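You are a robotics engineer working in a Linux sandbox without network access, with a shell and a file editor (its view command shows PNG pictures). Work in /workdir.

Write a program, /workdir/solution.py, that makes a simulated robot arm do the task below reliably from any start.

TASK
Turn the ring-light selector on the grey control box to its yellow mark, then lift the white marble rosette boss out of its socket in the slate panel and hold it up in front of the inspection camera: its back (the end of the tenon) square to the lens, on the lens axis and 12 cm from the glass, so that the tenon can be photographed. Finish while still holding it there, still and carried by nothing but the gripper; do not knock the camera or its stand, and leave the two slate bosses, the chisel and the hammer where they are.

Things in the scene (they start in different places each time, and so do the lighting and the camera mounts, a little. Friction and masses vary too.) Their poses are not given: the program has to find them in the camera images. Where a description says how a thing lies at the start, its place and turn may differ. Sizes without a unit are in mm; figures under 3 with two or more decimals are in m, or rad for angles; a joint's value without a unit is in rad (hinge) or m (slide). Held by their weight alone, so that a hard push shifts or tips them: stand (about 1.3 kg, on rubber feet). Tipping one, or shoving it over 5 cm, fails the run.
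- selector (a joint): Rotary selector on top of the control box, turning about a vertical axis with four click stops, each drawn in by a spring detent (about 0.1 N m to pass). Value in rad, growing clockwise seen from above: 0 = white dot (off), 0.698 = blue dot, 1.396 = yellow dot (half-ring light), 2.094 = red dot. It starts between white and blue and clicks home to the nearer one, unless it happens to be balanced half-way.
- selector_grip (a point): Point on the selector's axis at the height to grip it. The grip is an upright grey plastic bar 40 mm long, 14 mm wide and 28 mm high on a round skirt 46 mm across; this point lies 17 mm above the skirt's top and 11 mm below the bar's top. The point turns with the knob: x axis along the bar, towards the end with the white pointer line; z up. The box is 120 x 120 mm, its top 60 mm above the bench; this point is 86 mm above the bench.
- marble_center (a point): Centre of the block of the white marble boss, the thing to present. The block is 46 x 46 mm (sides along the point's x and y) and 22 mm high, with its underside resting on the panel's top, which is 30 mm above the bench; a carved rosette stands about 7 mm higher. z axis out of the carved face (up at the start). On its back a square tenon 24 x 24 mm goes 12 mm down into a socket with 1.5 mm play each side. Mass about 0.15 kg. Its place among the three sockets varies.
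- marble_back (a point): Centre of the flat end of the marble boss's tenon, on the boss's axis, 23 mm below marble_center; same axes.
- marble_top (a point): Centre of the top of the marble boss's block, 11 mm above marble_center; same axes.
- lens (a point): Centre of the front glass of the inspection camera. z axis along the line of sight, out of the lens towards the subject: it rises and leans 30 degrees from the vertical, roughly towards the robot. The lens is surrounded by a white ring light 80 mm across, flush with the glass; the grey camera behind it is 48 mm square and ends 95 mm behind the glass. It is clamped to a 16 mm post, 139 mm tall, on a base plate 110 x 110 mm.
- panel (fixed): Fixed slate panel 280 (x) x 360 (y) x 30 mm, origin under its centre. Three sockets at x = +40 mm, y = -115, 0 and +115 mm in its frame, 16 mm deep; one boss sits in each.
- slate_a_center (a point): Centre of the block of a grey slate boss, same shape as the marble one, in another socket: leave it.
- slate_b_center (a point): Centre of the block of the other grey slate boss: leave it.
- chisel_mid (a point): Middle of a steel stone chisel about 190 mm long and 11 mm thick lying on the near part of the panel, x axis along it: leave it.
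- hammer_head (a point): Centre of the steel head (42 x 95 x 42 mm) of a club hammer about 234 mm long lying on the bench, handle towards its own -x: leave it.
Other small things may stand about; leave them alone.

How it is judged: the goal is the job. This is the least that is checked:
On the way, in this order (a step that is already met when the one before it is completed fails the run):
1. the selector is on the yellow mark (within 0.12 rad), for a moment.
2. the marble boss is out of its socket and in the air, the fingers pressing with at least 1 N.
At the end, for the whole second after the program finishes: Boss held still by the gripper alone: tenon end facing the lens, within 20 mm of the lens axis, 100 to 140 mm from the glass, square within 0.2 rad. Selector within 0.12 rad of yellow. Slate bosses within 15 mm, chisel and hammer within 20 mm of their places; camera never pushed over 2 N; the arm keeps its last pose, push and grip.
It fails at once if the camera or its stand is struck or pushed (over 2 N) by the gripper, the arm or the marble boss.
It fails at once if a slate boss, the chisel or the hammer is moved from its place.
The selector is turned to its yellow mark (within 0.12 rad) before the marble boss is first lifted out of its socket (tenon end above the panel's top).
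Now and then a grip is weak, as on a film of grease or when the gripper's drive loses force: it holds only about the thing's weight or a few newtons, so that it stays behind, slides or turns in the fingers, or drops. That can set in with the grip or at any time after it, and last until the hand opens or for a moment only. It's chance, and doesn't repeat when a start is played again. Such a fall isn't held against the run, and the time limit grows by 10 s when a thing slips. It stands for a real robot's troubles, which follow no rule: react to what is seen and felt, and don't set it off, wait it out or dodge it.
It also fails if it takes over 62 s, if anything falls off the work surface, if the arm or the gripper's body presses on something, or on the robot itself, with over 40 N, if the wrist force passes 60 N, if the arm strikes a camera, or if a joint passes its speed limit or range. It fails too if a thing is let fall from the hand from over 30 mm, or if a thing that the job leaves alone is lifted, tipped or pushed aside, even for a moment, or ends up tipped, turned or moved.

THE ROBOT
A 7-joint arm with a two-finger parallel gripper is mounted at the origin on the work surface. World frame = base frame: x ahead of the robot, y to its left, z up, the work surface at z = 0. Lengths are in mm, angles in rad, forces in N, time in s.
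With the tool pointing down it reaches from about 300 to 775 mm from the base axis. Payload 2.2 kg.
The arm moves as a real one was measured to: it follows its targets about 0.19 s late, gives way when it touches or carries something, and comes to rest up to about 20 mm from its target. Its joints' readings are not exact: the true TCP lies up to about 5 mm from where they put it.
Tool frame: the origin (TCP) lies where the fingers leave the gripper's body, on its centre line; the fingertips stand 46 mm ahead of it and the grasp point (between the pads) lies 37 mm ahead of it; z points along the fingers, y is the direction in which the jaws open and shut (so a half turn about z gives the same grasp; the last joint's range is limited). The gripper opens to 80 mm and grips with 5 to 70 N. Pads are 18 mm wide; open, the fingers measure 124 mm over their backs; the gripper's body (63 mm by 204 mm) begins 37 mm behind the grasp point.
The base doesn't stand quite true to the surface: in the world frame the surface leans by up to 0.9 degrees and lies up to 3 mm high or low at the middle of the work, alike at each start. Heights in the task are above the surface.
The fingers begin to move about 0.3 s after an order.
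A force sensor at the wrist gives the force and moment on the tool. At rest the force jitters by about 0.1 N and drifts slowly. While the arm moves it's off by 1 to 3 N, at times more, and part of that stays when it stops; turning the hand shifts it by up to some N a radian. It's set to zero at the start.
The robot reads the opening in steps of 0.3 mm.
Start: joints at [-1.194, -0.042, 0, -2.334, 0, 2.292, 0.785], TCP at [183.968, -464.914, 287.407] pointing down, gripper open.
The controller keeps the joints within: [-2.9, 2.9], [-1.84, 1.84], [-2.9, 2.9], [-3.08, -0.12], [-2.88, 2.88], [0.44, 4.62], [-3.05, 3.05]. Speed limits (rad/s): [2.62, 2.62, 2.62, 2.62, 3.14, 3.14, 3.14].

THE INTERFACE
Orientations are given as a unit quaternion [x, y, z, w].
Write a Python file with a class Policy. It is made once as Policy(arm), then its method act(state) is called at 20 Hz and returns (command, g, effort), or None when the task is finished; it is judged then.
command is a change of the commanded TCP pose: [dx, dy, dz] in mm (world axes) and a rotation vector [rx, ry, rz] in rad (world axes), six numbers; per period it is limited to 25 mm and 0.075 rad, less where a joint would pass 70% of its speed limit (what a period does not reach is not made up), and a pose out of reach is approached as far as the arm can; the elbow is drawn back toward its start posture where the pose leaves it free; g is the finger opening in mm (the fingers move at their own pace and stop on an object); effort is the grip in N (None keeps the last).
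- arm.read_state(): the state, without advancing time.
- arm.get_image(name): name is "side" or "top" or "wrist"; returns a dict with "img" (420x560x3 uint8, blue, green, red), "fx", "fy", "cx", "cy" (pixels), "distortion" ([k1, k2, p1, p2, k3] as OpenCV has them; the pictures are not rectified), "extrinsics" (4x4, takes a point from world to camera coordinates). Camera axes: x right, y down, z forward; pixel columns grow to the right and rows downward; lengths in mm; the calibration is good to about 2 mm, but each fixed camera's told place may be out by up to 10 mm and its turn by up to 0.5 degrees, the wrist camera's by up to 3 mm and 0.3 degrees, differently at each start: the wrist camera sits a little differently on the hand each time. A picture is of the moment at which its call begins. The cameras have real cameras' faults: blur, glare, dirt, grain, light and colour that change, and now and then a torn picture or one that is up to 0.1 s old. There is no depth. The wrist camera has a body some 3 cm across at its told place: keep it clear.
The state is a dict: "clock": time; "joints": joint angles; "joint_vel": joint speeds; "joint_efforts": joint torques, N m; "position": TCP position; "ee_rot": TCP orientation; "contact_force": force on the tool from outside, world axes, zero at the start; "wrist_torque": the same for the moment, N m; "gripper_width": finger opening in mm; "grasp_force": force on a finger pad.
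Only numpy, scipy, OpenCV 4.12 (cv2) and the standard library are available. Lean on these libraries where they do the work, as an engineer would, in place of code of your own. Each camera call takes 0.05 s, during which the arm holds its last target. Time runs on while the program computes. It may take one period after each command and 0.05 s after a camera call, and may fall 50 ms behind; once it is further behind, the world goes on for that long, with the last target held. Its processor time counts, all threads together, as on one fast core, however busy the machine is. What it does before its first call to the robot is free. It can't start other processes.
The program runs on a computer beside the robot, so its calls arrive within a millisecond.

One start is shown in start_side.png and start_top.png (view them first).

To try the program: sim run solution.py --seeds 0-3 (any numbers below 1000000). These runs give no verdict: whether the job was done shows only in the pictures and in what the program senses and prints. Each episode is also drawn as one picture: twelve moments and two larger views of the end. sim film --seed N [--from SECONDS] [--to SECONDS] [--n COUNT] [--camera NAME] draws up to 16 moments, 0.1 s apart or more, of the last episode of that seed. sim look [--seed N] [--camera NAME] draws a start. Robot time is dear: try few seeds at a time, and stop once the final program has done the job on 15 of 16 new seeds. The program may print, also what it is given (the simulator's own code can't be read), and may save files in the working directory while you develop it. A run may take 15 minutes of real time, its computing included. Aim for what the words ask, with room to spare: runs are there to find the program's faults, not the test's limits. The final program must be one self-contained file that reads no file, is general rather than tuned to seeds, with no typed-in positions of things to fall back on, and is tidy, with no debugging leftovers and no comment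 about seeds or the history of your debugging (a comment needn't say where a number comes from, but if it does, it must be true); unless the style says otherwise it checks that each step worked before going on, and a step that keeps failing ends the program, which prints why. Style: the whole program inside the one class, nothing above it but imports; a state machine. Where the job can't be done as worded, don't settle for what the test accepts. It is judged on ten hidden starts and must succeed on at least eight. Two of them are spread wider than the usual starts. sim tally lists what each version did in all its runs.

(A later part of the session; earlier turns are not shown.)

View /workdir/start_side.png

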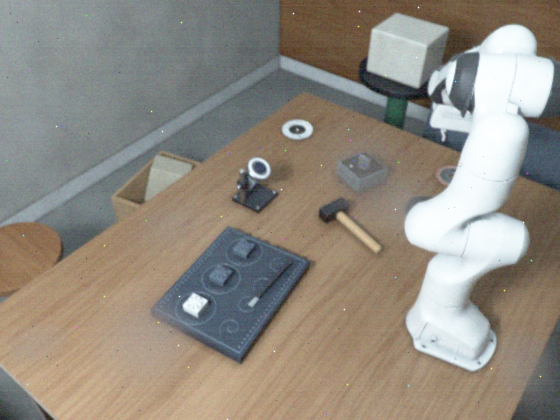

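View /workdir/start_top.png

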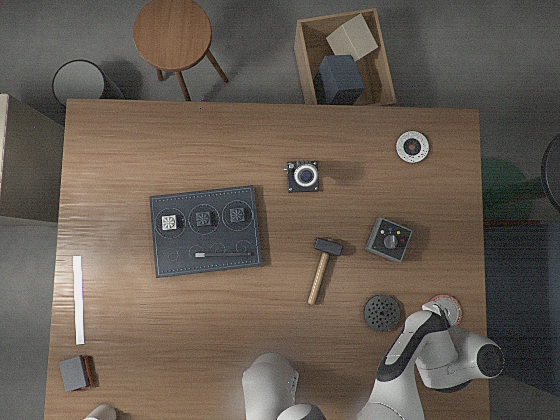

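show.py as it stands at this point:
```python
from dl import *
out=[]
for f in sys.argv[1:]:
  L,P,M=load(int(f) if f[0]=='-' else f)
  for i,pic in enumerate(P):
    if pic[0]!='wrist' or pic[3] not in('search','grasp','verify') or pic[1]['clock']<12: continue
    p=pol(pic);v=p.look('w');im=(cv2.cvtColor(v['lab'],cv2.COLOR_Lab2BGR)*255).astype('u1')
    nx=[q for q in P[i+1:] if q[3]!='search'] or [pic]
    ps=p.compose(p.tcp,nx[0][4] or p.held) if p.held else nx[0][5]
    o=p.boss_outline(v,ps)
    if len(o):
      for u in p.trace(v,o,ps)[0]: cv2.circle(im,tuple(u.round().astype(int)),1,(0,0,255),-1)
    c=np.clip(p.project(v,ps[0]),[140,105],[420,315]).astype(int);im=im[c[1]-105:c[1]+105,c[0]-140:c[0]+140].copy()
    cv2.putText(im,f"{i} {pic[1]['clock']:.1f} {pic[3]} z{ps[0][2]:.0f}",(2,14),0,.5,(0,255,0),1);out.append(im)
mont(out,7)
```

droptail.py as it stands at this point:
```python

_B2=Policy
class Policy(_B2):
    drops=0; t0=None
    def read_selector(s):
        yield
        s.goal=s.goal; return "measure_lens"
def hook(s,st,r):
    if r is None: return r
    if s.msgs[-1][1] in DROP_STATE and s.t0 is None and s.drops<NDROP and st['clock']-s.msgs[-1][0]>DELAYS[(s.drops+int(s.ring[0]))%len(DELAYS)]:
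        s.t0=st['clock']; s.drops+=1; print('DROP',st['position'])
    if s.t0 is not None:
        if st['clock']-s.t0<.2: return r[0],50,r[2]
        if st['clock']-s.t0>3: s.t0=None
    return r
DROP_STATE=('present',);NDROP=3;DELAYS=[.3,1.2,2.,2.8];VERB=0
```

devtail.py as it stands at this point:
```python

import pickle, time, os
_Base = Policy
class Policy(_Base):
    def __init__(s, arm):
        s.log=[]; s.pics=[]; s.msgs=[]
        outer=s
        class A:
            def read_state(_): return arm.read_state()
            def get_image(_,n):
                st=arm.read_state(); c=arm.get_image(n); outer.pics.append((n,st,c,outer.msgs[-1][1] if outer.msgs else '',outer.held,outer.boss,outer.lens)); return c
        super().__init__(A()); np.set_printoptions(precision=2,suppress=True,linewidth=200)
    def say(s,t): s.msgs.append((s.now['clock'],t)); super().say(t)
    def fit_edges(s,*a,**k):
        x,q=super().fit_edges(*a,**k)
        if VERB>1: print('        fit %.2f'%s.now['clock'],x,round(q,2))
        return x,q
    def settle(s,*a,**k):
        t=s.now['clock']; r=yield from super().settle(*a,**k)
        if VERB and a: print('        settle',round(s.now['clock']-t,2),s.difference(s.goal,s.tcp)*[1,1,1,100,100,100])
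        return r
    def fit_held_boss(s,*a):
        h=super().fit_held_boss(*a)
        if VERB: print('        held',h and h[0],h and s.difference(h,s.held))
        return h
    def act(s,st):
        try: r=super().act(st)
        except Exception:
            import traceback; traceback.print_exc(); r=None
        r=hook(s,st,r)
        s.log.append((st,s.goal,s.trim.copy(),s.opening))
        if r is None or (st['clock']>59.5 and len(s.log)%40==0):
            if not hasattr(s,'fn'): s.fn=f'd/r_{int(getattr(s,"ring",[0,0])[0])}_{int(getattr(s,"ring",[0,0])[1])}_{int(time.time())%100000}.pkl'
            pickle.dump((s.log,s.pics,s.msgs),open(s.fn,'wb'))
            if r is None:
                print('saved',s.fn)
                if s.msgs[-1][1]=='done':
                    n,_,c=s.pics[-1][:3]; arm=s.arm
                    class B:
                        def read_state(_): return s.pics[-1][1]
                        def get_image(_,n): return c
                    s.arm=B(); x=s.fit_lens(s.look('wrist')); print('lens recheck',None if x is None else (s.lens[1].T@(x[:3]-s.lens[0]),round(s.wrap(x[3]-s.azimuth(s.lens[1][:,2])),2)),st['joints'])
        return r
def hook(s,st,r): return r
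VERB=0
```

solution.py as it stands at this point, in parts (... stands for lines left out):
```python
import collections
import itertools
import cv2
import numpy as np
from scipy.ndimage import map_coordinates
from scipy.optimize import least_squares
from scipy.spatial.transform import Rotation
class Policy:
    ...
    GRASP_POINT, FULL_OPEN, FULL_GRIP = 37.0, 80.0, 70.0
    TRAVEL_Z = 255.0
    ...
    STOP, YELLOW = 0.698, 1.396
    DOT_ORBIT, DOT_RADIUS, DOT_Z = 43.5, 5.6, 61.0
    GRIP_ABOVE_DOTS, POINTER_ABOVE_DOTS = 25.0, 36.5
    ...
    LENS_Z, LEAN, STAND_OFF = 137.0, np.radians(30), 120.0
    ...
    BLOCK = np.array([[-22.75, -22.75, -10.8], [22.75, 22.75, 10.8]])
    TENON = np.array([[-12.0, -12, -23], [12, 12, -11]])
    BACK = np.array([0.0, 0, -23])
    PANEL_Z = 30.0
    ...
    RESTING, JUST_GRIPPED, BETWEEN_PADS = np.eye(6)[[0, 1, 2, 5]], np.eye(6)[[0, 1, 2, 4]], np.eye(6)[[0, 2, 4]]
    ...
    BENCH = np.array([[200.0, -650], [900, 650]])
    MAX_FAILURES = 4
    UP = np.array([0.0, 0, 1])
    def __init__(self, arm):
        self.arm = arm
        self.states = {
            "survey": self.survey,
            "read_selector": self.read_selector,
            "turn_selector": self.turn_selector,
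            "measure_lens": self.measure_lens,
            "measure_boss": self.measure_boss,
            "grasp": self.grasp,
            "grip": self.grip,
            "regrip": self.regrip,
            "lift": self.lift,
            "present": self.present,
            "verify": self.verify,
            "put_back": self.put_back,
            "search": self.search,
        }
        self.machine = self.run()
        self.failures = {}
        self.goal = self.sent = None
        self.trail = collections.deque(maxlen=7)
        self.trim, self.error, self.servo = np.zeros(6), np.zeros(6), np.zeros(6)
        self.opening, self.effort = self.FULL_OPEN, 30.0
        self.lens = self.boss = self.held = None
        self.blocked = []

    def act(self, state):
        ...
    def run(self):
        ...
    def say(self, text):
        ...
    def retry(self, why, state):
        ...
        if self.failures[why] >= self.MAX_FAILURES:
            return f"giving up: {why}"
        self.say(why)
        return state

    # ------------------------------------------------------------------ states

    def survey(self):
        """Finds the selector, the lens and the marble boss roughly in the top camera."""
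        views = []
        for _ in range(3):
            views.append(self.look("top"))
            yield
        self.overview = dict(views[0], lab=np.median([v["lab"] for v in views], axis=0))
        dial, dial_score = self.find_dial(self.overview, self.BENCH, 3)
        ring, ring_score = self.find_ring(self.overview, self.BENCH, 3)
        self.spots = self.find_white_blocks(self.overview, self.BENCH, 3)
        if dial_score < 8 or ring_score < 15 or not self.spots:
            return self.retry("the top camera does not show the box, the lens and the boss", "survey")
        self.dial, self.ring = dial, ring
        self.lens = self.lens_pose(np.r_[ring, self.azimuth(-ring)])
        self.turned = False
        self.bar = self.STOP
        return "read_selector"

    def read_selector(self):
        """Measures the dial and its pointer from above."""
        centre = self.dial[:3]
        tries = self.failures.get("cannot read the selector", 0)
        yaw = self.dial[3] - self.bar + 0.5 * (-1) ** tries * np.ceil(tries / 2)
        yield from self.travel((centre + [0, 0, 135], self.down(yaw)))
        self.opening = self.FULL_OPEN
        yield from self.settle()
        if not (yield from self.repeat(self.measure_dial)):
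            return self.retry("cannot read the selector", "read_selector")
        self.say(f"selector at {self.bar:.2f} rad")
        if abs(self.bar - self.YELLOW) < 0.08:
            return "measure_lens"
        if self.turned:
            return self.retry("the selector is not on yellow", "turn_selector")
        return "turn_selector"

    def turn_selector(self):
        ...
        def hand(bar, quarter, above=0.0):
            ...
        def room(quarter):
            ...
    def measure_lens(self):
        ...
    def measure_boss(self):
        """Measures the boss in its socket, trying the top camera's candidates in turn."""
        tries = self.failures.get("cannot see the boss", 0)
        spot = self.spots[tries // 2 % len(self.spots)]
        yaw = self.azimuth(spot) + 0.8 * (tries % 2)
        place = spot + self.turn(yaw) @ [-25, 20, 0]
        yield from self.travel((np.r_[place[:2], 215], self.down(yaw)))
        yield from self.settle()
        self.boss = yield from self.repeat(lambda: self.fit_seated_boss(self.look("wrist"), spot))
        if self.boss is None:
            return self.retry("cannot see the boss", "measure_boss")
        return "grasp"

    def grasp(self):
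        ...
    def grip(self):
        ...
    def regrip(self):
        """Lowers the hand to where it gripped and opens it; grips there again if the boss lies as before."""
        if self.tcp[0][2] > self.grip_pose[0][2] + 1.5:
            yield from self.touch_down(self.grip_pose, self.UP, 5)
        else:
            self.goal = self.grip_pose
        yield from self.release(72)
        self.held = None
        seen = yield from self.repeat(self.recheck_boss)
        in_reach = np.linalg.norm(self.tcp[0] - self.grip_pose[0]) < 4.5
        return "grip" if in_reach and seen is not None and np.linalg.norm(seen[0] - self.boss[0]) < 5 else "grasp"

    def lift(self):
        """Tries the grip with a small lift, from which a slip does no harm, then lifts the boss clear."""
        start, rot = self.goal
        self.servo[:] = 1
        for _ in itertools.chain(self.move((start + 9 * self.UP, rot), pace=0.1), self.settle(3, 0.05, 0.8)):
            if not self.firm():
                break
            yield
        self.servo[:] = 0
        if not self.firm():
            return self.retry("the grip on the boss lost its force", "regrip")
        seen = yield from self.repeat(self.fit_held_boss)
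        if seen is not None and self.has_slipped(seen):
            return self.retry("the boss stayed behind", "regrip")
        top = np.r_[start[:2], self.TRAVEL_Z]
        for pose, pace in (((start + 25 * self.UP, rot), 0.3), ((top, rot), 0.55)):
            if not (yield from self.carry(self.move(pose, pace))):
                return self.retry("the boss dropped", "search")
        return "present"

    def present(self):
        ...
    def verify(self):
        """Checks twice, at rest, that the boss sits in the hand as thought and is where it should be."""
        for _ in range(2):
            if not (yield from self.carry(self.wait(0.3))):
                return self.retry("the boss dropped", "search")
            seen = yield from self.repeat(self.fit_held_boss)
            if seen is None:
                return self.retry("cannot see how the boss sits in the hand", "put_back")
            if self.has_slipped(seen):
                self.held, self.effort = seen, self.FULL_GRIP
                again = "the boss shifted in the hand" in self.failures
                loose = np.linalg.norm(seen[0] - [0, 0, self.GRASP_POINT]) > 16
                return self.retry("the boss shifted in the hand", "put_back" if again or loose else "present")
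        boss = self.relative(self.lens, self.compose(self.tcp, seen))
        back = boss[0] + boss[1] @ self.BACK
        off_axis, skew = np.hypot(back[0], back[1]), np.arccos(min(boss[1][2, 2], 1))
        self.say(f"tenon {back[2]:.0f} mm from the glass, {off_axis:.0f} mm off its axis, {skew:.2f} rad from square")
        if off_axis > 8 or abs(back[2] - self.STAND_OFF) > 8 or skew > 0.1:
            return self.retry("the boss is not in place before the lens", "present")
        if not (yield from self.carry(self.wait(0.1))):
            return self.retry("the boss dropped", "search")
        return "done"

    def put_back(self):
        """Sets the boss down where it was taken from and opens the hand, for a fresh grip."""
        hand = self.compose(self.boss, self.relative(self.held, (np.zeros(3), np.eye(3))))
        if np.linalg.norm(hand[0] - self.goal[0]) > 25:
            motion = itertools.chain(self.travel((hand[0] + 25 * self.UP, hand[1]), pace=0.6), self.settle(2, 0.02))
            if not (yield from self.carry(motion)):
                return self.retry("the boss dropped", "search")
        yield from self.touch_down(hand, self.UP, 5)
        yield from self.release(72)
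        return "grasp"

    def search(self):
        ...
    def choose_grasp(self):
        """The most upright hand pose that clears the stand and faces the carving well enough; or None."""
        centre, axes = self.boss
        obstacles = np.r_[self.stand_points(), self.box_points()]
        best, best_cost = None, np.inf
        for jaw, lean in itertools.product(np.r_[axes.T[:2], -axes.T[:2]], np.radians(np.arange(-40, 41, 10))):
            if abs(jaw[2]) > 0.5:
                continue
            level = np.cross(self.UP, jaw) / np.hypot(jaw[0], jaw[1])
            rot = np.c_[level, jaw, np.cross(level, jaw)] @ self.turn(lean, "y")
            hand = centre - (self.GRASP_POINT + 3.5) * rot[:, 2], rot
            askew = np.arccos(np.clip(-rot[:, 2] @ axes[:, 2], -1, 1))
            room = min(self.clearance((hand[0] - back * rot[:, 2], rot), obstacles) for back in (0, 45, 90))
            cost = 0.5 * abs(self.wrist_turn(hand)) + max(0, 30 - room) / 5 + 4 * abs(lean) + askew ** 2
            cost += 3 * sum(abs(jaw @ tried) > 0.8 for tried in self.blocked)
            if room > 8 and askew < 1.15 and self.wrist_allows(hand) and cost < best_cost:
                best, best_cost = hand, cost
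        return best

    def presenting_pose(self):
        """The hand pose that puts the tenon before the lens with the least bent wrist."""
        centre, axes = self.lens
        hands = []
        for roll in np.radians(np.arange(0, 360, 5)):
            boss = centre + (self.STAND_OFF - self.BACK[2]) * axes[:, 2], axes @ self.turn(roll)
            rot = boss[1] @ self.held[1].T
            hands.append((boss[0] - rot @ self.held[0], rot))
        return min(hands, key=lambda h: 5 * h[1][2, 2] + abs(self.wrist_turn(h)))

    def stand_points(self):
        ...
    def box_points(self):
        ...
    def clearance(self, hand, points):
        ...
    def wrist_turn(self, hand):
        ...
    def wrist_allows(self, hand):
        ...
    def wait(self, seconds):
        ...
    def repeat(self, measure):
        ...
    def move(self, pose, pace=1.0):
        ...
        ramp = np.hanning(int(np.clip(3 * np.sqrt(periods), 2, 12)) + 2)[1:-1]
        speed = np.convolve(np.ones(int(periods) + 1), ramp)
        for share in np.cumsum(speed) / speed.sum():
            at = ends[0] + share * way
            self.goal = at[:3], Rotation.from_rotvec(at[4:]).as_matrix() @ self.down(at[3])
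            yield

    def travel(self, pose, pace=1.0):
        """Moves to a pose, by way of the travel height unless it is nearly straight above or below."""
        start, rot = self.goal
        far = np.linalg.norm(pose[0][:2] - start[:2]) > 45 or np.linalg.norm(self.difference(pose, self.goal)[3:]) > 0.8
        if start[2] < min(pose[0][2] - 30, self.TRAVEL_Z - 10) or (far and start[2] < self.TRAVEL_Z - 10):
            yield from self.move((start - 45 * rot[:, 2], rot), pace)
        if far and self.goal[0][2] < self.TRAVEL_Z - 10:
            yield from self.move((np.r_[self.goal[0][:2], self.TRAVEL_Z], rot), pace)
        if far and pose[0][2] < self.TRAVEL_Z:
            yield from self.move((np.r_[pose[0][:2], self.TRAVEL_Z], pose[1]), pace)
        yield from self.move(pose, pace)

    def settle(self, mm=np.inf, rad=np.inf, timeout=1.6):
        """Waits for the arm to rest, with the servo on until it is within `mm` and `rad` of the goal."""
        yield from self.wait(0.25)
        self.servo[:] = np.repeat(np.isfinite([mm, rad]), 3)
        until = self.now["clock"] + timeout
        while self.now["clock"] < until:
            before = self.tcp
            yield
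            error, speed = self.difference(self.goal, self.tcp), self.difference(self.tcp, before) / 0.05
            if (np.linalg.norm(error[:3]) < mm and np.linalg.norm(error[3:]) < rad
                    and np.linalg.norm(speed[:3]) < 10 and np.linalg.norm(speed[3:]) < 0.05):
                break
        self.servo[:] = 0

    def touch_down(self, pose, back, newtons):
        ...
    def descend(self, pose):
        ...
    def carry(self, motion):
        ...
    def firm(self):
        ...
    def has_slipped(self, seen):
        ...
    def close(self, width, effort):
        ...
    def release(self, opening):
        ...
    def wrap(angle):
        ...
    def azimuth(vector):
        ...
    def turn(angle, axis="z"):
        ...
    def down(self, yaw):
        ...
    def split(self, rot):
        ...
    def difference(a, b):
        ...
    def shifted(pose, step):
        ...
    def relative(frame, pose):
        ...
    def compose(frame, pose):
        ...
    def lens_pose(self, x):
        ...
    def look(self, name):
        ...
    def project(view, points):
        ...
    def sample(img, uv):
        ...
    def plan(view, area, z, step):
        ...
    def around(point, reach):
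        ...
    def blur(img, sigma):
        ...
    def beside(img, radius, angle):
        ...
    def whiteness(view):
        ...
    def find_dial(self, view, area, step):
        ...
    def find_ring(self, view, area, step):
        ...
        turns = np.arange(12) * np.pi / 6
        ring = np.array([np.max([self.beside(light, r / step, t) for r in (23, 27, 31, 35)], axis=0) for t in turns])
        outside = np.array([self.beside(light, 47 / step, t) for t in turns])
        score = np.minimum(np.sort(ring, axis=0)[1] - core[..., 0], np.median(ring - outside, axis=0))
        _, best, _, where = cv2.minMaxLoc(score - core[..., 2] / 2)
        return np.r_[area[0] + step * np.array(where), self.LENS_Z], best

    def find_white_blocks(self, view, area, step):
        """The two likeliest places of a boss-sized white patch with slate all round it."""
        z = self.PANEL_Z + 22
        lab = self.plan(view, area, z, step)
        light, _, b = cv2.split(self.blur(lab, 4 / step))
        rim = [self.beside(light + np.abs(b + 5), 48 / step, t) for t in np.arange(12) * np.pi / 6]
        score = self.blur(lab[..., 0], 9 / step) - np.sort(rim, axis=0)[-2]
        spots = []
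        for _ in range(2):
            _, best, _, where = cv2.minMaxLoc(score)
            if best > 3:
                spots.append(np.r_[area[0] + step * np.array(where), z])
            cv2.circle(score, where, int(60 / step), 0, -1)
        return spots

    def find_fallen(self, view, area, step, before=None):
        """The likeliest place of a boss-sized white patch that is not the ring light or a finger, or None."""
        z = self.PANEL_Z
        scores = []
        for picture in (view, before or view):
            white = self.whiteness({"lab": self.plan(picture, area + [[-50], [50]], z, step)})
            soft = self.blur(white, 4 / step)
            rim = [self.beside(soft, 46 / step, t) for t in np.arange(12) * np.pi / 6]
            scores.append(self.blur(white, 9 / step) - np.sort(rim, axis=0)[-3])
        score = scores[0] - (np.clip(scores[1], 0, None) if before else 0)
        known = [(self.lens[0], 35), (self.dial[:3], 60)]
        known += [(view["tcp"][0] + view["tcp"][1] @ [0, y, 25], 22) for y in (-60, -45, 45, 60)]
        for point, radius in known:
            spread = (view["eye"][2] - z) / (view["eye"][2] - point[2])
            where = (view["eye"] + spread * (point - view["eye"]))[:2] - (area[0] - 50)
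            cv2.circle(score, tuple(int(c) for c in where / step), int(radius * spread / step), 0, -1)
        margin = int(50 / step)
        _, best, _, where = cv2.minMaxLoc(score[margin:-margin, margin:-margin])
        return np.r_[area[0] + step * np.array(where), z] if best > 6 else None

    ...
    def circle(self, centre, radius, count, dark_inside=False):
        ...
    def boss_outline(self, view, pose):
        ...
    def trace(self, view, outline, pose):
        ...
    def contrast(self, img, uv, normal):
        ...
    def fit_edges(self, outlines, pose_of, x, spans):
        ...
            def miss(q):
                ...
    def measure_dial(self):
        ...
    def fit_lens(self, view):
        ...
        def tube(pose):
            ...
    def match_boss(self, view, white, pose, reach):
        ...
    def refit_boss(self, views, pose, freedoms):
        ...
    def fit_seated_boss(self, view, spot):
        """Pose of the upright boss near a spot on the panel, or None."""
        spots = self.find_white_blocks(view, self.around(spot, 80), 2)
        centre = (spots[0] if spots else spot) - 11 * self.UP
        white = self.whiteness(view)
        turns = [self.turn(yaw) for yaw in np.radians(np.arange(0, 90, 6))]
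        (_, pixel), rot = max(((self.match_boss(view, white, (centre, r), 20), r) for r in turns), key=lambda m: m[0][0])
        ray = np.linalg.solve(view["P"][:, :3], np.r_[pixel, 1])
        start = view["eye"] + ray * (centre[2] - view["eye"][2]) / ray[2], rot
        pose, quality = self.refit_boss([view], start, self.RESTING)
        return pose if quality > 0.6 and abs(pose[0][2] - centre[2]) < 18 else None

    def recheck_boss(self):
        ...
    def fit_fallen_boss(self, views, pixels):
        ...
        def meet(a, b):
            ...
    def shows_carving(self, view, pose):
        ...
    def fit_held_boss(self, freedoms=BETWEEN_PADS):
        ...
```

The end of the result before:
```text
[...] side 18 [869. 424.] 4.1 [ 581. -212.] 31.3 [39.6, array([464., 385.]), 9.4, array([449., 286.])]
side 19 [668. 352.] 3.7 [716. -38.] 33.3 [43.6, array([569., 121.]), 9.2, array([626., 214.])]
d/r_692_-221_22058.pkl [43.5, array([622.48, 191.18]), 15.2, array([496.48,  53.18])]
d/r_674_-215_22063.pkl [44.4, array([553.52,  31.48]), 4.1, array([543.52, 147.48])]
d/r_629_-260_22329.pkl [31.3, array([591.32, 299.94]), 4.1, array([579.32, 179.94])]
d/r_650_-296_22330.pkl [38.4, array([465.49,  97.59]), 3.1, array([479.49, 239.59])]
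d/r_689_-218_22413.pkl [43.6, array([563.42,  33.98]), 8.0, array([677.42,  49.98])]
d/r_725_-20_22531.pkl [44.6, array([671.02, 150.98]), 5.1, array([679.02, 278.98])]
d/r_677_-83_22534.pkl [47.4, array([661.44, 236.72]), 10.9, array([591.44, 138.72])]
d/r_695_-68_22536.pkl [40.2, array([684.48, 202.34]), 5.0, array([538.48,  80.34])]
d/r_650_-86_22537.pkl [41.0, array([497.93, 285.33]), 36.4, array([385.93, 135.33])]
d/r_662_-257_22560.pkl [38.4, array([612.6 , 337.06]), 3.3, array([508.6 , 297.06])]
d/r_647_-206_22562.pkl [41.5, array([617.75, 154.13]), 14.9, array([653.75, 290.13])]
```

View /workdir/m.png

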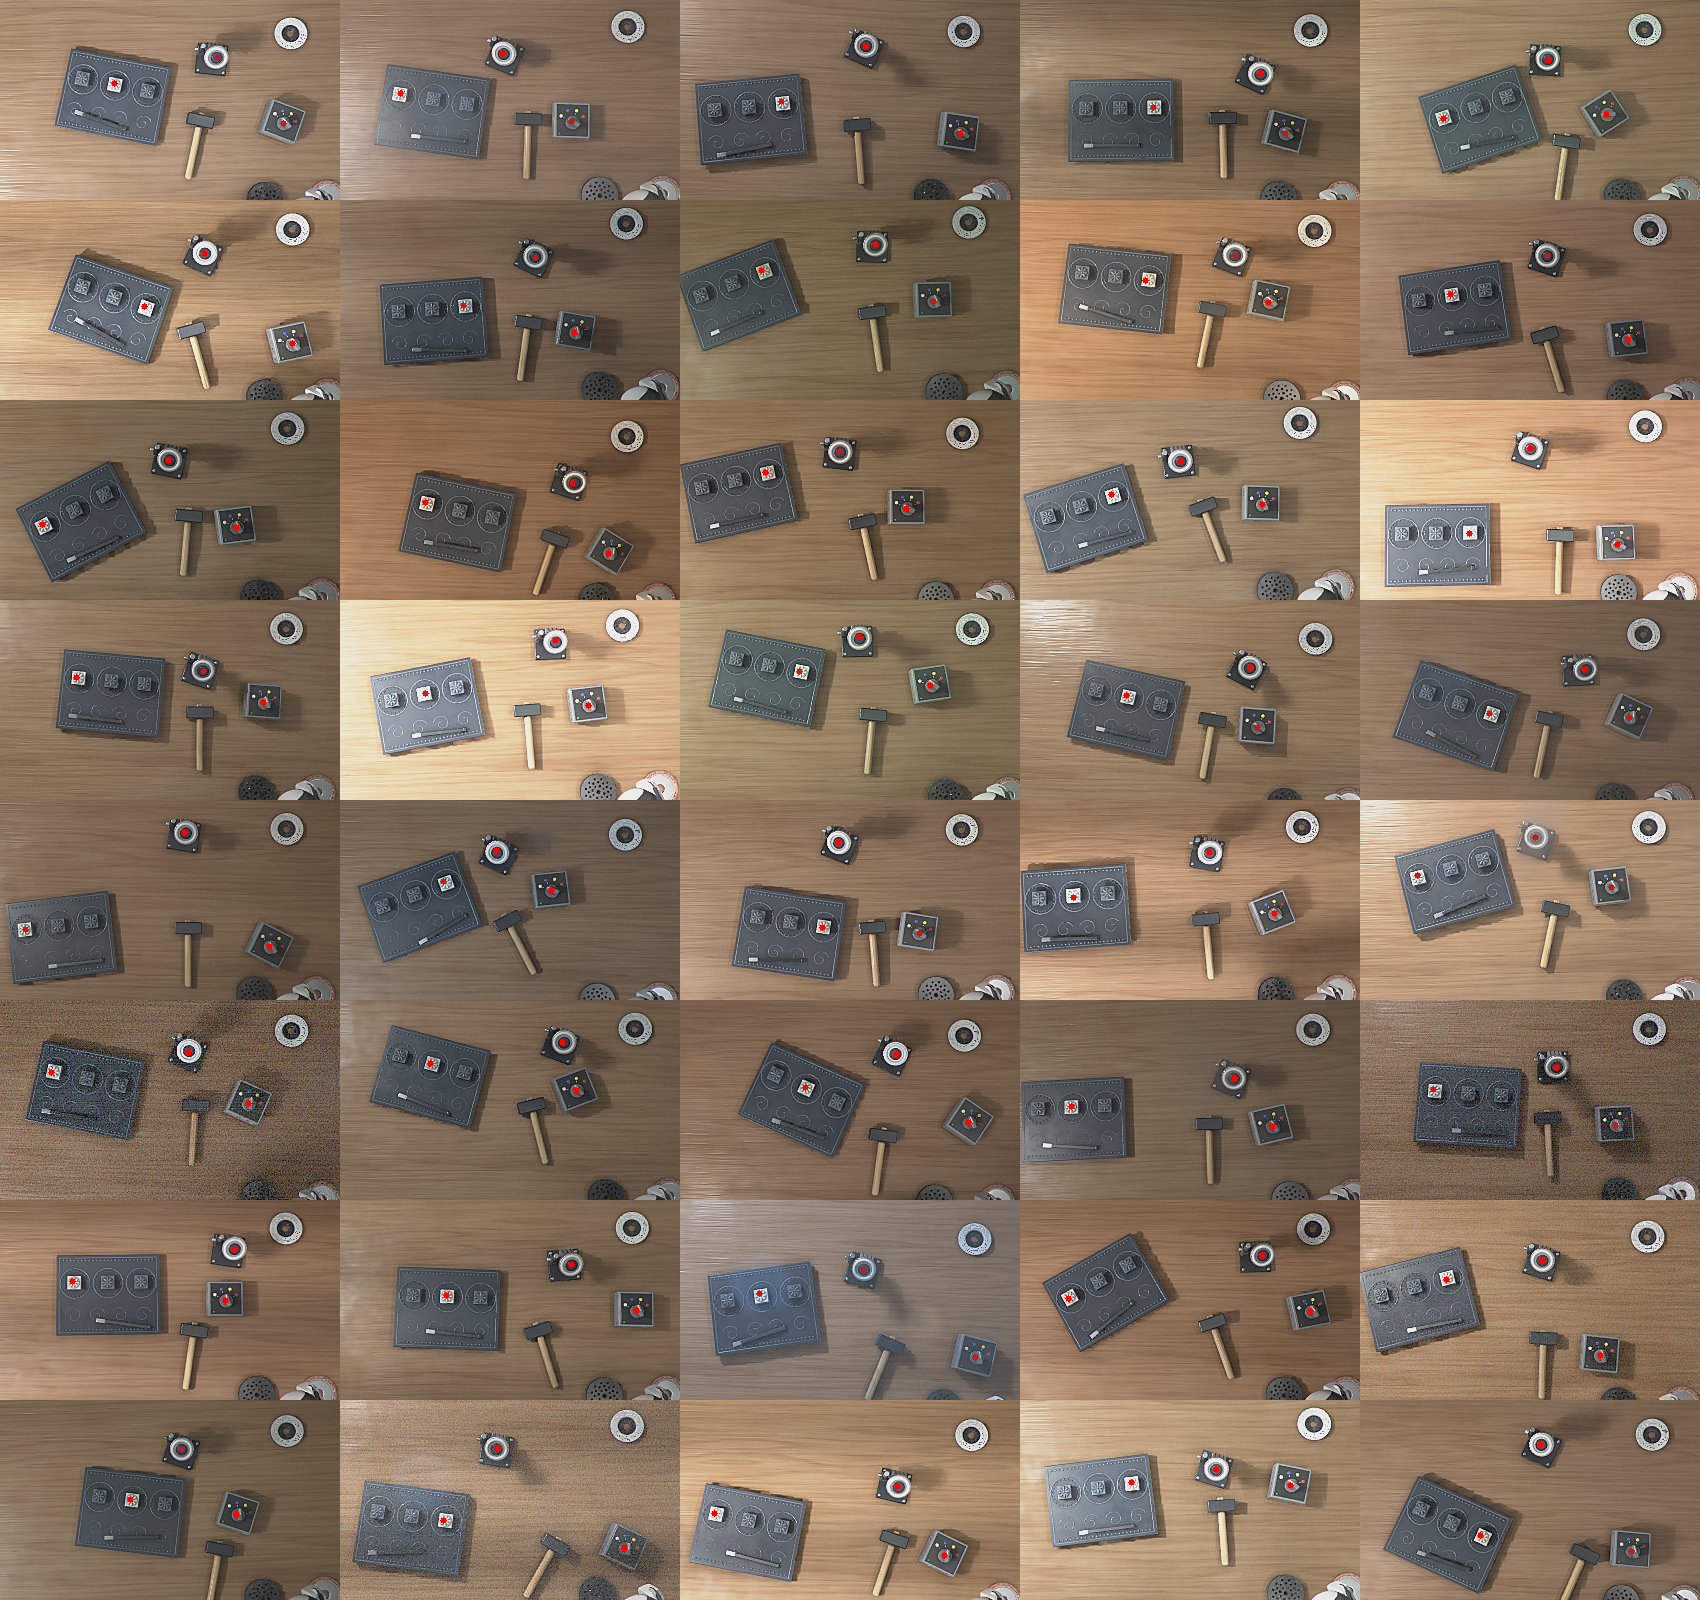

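```bash
cd /workdir; python3 - <<'E'
s=open('solution.py').read()
def between(a,b,new):
    global s
    i=s.index(a);j=s.index(b,i) if b else len(s);s=s[:i]+new+s[j:]
def rep(a,b):
    global s
    assert a in s,a
    s=s.replace(a,b)
between('    def survey(','    def read_selector','''    def survey(self):
        """Finds the selector, the lens and the marble boss roughly in the fixed cameras."""
        views = []
        for name in ("top", "side"):
            shots = []
            for _ in range(3):
                shots.append(self.look(name))
                yield
            views.append(dict(shots[0], lab=np.median([shot["lab"] for shot in shots], axis=0)))
        self.overview = views[0]
        self.dial, dial_score = self.find_dial(self.overview, self.BENCH, 3)
        rings = [ring for ring, score in (self.find_ring(view, self.BENCH, 3) for view in views) if score > 15]
        blocks = sorted((self.find_white_block(view, self.BENCH, 3) for view in views), key=lambda b: -b[1])
        self.spots = [spot for spot, score in blocks if score > 5]
        if dial_score < 6 or not rings or not self.spots:
            return self.retry("the fixed cameras do not show the box, the lens and the boss", "survey")
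        self.lens = self.lens_pose(np.r_[rings[0], self.azimuth(-rings[0])])
        return "read_selector"

''')
rep('''        self.lens = self.boss = self.held = None
        self.blocked = []
''','''        self.overview = None                # the top camera's picture of the start
        self.dial = None                    # [x, y, z, direction of the white dot]
        self.bar = self.STOP                # the selector's value, as last seen or expected
        self.turned = False
        self.lens = None                    # pose, z along the line of sight
        self.spots = []                     # where the fixed cameras see the marble boss
        self.boss = None                    # pose in which the boss was last seen at rest
        self.held = None                    # pose of the boss in the tool frame
        self.grip_pose = None               # pose of the hand when it closed on the boss
        self.blocked = []                   # jaw directions with which the fingers hit something
''')
between('    def find_white_blocks','    def find_fallen','''    def find_white_block(self, view, area, step):
        """Centre of the best boss-sized white patch with slate all round it, and its score."""
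        z = self.PANEL_Z + 22
        lab = self.plan(view, area, z, step)
        light, _, b = cv2.split(self.blur(lab, 4 / step))
        rim = [self.beside(light + np.abs(b + 5), 48 / step, t) for t in np.arange(12) * np.pi / 6]
        _, best, _, where = cv2.minMaxLoc(self.blur(lab[..., 0], 9 / step) - np.sort(rim, axis=0)[-2])
        return np.r_[area[0] + step * np.array(where), z], best

''')
rep('''        spots = self.find_white_blocks(view, self.around(spot, 80), 2)
        centre = (spots[0] if spots else spot) - 11 * self.UP
''','''        top, score = self.find_white_block(view, self.around(spot, 90), 2)
        if score < 17:
            return None
        centre = top - 11 * self.UP
''')
rep('"""Pose of the upright boss near a spot on the panel, or None."""','"""Pose of the upright boss near a spot on the panel; None unless it is clearly a white one."""')
rep("trying the top camera's candidates in turn","trying other places and sides if it does not show")
rep('''self.spots[tries // 2 % len(self.spots)]
        yaw = self.azimuth(spot) + 0.8 * (tries % 2)''','''self.spots[tries % len(self.spots)]
        yaw = self.azimuth(spot) + (0, 0.8, -0.8, 1.6)[tries]''')
between('    def travel(','    def settle(','''    def raised(self, pose):
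        """The hand drawn back along its own axis to the travel height."""
        along = pose[1][:, 2]
        return pose[0] + along * max(self.TRAVEL_Z - pose[0][2], 0) / min(along[2], -0.5), pose[1]

    def travel(self, pose, pace=1.0):
        """Moves to a pose, by way of the travel height unless it lies nearly straight ahead or behind."""
        shift = self.difference(pose, self.goal)
        aside = np.linalg.norm(np.cross(shift[:3], pose[1][:, 2]))
        if aside > 45 or np.linalg.norm(shift[3:]) > 0.8:
            stops = [self.raised(self.goal), self.raised(pose)]
        elif shift[2] > 30 and aside > 5:
            stops = [(self.goal[0] - 40 * self.goal[1][:, 2], self.goal[1])]
        else:
            stops = []
        for stop in stops + [pose]:
            if np.abs(self.difference(stop, self.goal)).max() > 1e-3:
                yield from self.move(stop, pace)

''')
between("        top = np.r_[start[:2]",'            if not (yield from self.carry(self.move(pose','''        clear = start + 25 * self.UP, rot
        for pose, pace in ((clear, 0.3), (self.raised(clear), 0.5)):
''')
rep("room = min(self.clearance((hand[0] - back * rot[:, 2], rot), obstacles) for back in (0, 45, 90))","""room = min(self.clearance((hand[0] - back * rot[:, 2] + up * self.UP, rot), obstacles)
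                       for back in (0, 45, 90, 135) for up in (0, 25))""")
rep('''        return min(hands, key=lambda h: 5 * h[1][2, 2] + abs(self.wrist_turn(h)))''','''        # If the wrist camera could not make out the boss, another roll gives it other light and background.
        liked = 0.7 * self.failures.get("cannot see how the boss sits in the hand", 0)
        return min(hands, key=lambda h: 5 * h[1][2, 2] + abs(self.wrist_turn(h) - liked))''')
rep('''                return self.retry("cannot see how the boss sits in the hand", "put_back")''','''                why = "cannot see how the boss sits in the hand"
                return self.retry(why, "put_back" if self.failures.get(why) == 1 else "present")''')
rep("liked = 0.7 * self.failures.get(\"cannot see how the boss sits in the hand\", 0)","liked = 0.7 * (self.failures.get(\"cannot see how the boss sits in the hand\", 0) % 2)")
rep('''        yield from self.release(72)
        return "grasp"
''','''        yield from self.release(72)
        self.held = None
        return "grasp"
''')
open('solution.py','w').write(s)
E
python3 - <<'E'
s=open('/workdir/droptail.py').read()
s=s.replace("DROP_STATE=('present',);NDROP=3;DELAYS=[.3,1.2,2.,2.8]","DROP_STATE=('present',);NDROP=1;DELAYS=[.1,.9,1.5,2.]")
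s=s.replace("(s.drops+int(s.ring[0]))","(s.drops+int(s.dial[0]))")
open('/workdir/droptail.py','w').write(s)
s=open('/workdir/devtail.py').read()
s=s.replace('''int(getattr(s,"ring",[0,0])[0])}_{int(getattr(s,"ring",[0,0])[1])''','''int(s.lens[0][0])}_{int(s.lens[0][1])''')
open('/workdir/devtail.py','w').write(s)
E
cat solution.py devtail.py droptail.py > dev.py; sim run dev.py --seeds 52,57,60,61 | grep -v drawn
```

```text
seed 52: ran (69.85 s, 3.3 s of it while the program computed)
  peaks (forces smoothed over 0.04 s; joint_speed as a share of its limit): {'wrist_N': 3.85, 'joint_speed': 0.42}
  printed:
      0.0 s  survey
      0.7 s  read_selector
      0.9 s  measure_lens
      4.8 s  measure_boss
      6.6 s  grasp
     10.0 s  grip
     10.8 s  lift
     13.7 s  present
    DROP [651.2  196.81 258.44]
     14.5 s  the boss dropped
     14.5 s  search
     17.2 s  the boss lies tilted by 41 degrees
     17.2 s  grasp
     23.1 s  grip
     24.1 s  lift
     25.4 s  the grip on the boss lost its force
     25.4 s  regrip
     27.4 s  grasp
     30.9 s  grip
     31.9 s  lift
     33.4 s  the boss stayed behind
     33.4 s  regrip
     36.0 s  grip
     37.0 s  lift
     40.5 s  present
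     43.2 s  verify
     43.6 s  cannot see how the boss sits in the hand
     43.6 s  present
     44.2 s  verify
     44.7 s  cannot see how the boss sits in the hand
     44.7 s  put_back
     51.3 s  grasp
     54.3 s  grip
     55.1 s  lift
     55.3 s  the grip on the boss lost its force
     55.3 s  regrip
     55.9 s  grasp
     59.7 s  grip
     60.5 s  lift
     64.0 s  present
     66.8 s  verify
     67.3 s  cannot see how the boss sits in the hand
     67.3 s  present
     67.9 s  verify
     68.4 s  giving up: cannot see how the boss sits in the hand
    saved d/r_700_-49_22906.pkl
seed 57: ran (37.17 s, 1.32 s of it while the program computed)
  peaks (forces smoothed over 0.04 s; joint_speed as a share of its limit): {'wrist_N': 2.83, 'joint_speed': 0.47}
  printed:
      0.0 s  survey
      0.7 s  read_selector
      1.0 s  measure_lens
      4.9 s  measure_boss
      6.5 s  grasp
     10.0 s  grip
     10.9 s  lift
     13.7 s  present
    DROP [649.5  -86.71 301.53]
     15.9 s  the boss dropped
     15.9 s  search
     18.5 s  the boss lies tilted by 3 degrees
     18.5 s  grasp
     26.0 s  grip
     26.8 s  lift
     30.0 s  present
     35.2 s  verify
     35.8 s  tenon 119 mm from the glass, 2 mm off its axis, 0.01 rad from square
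     35.9 s  done
    saved d/r_735_-85_22871.pkl
    lens recheck (array([-0.52, -0.18,  0.4 ]), np.float64(0.01)) [-0.03  0.33 -0.12 -1.85  0.13  2.37  0.69]
seed 60: ran (23.43 s, 1.23 s of it while the program computed)
  peaks (forces smoothed over 0.04 s; joint_speed as a share of its limit): {'wrist_N': 2.64, 'joint_speed': 0.42}
  printed:
      0.0 s  survey
      0.7 s  read_selector
      1.0 s  measure_lens
      4.9 s  measure_boss
      7.9 s  grasp
     12.8 s  grip
     13.6 s  lift
     16.5 s  present
    DROP [522.62 210.55 274.92]
     18.7 s  the boss dropped
     18.7 s  search
     21.3 s  the boss lies tilted by 176 degrees
     21.3 s  grasp
     21.3 s  giving up: the hand cannot take the boss the way it lies
    saved d/r_745_-126_22859.pkl
seed 61: stopped at 62.00 s: out of time (62.0 s, 4.37 s of it while the program computed)
  peaks (forces smoothed over 0.04 s; joint_speed as a share of its limit): {'wrist_N': 22.62, 'joint_speed': 0.46}
  printed:
      0.0 s  survey
      0.7 s  read_selector
      1.0 s  measure_lens
      5.0 s  measure_boss
      6.5 s  grasp
      9.8 s  grip
     10.6 s  lift
     13.5 s  present
    DROP [623.98  65.38 280.53]
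     15.2 s  the boss dropped
     15.2 s  search
     17.8 s  the boss lies tilted by 3 degrees
     17.8 s  grasp
     22.8 s  the fingers hit something beside the boss
     22.8 s  search
     26.1 s  the boss lies tilted by 2 degrees
     26.1 s  grasp
     31.9 s  the fingers hit something beside the boss
     31.9 s  search
     35.8 s  the boss lies tilted by 3 degrees
     35.8 s  grasp
     40.8 s  the fingers hit something beside the boss
     40.8 s  search
     44.1 s  the boss lies tilted by 3 degrees
     44.1 s  grasp
     50.3 s  grip
     51.2 s  lift
     55.1 s  present
     58.2 s  verify
     58.7 s  cannot see how the boss sits in the hand
     58.7 s  present
     61.0 s  verify
     61.5 s  cannot see how the boss sits in the hand
     61.5 s  put_back
4 run
```

```bash
cd /workdir; python3 show.py $(ls -t d/r_* | head -4); ls -t d/r_* | head -4
```

View /workdir/m.png

```text
d/r_700_-49_22906.pkl
d/r_697_-31_22896.pkl
d/r_735_-85_22871.pkl
d/r_745_-126_22859.pkl
```

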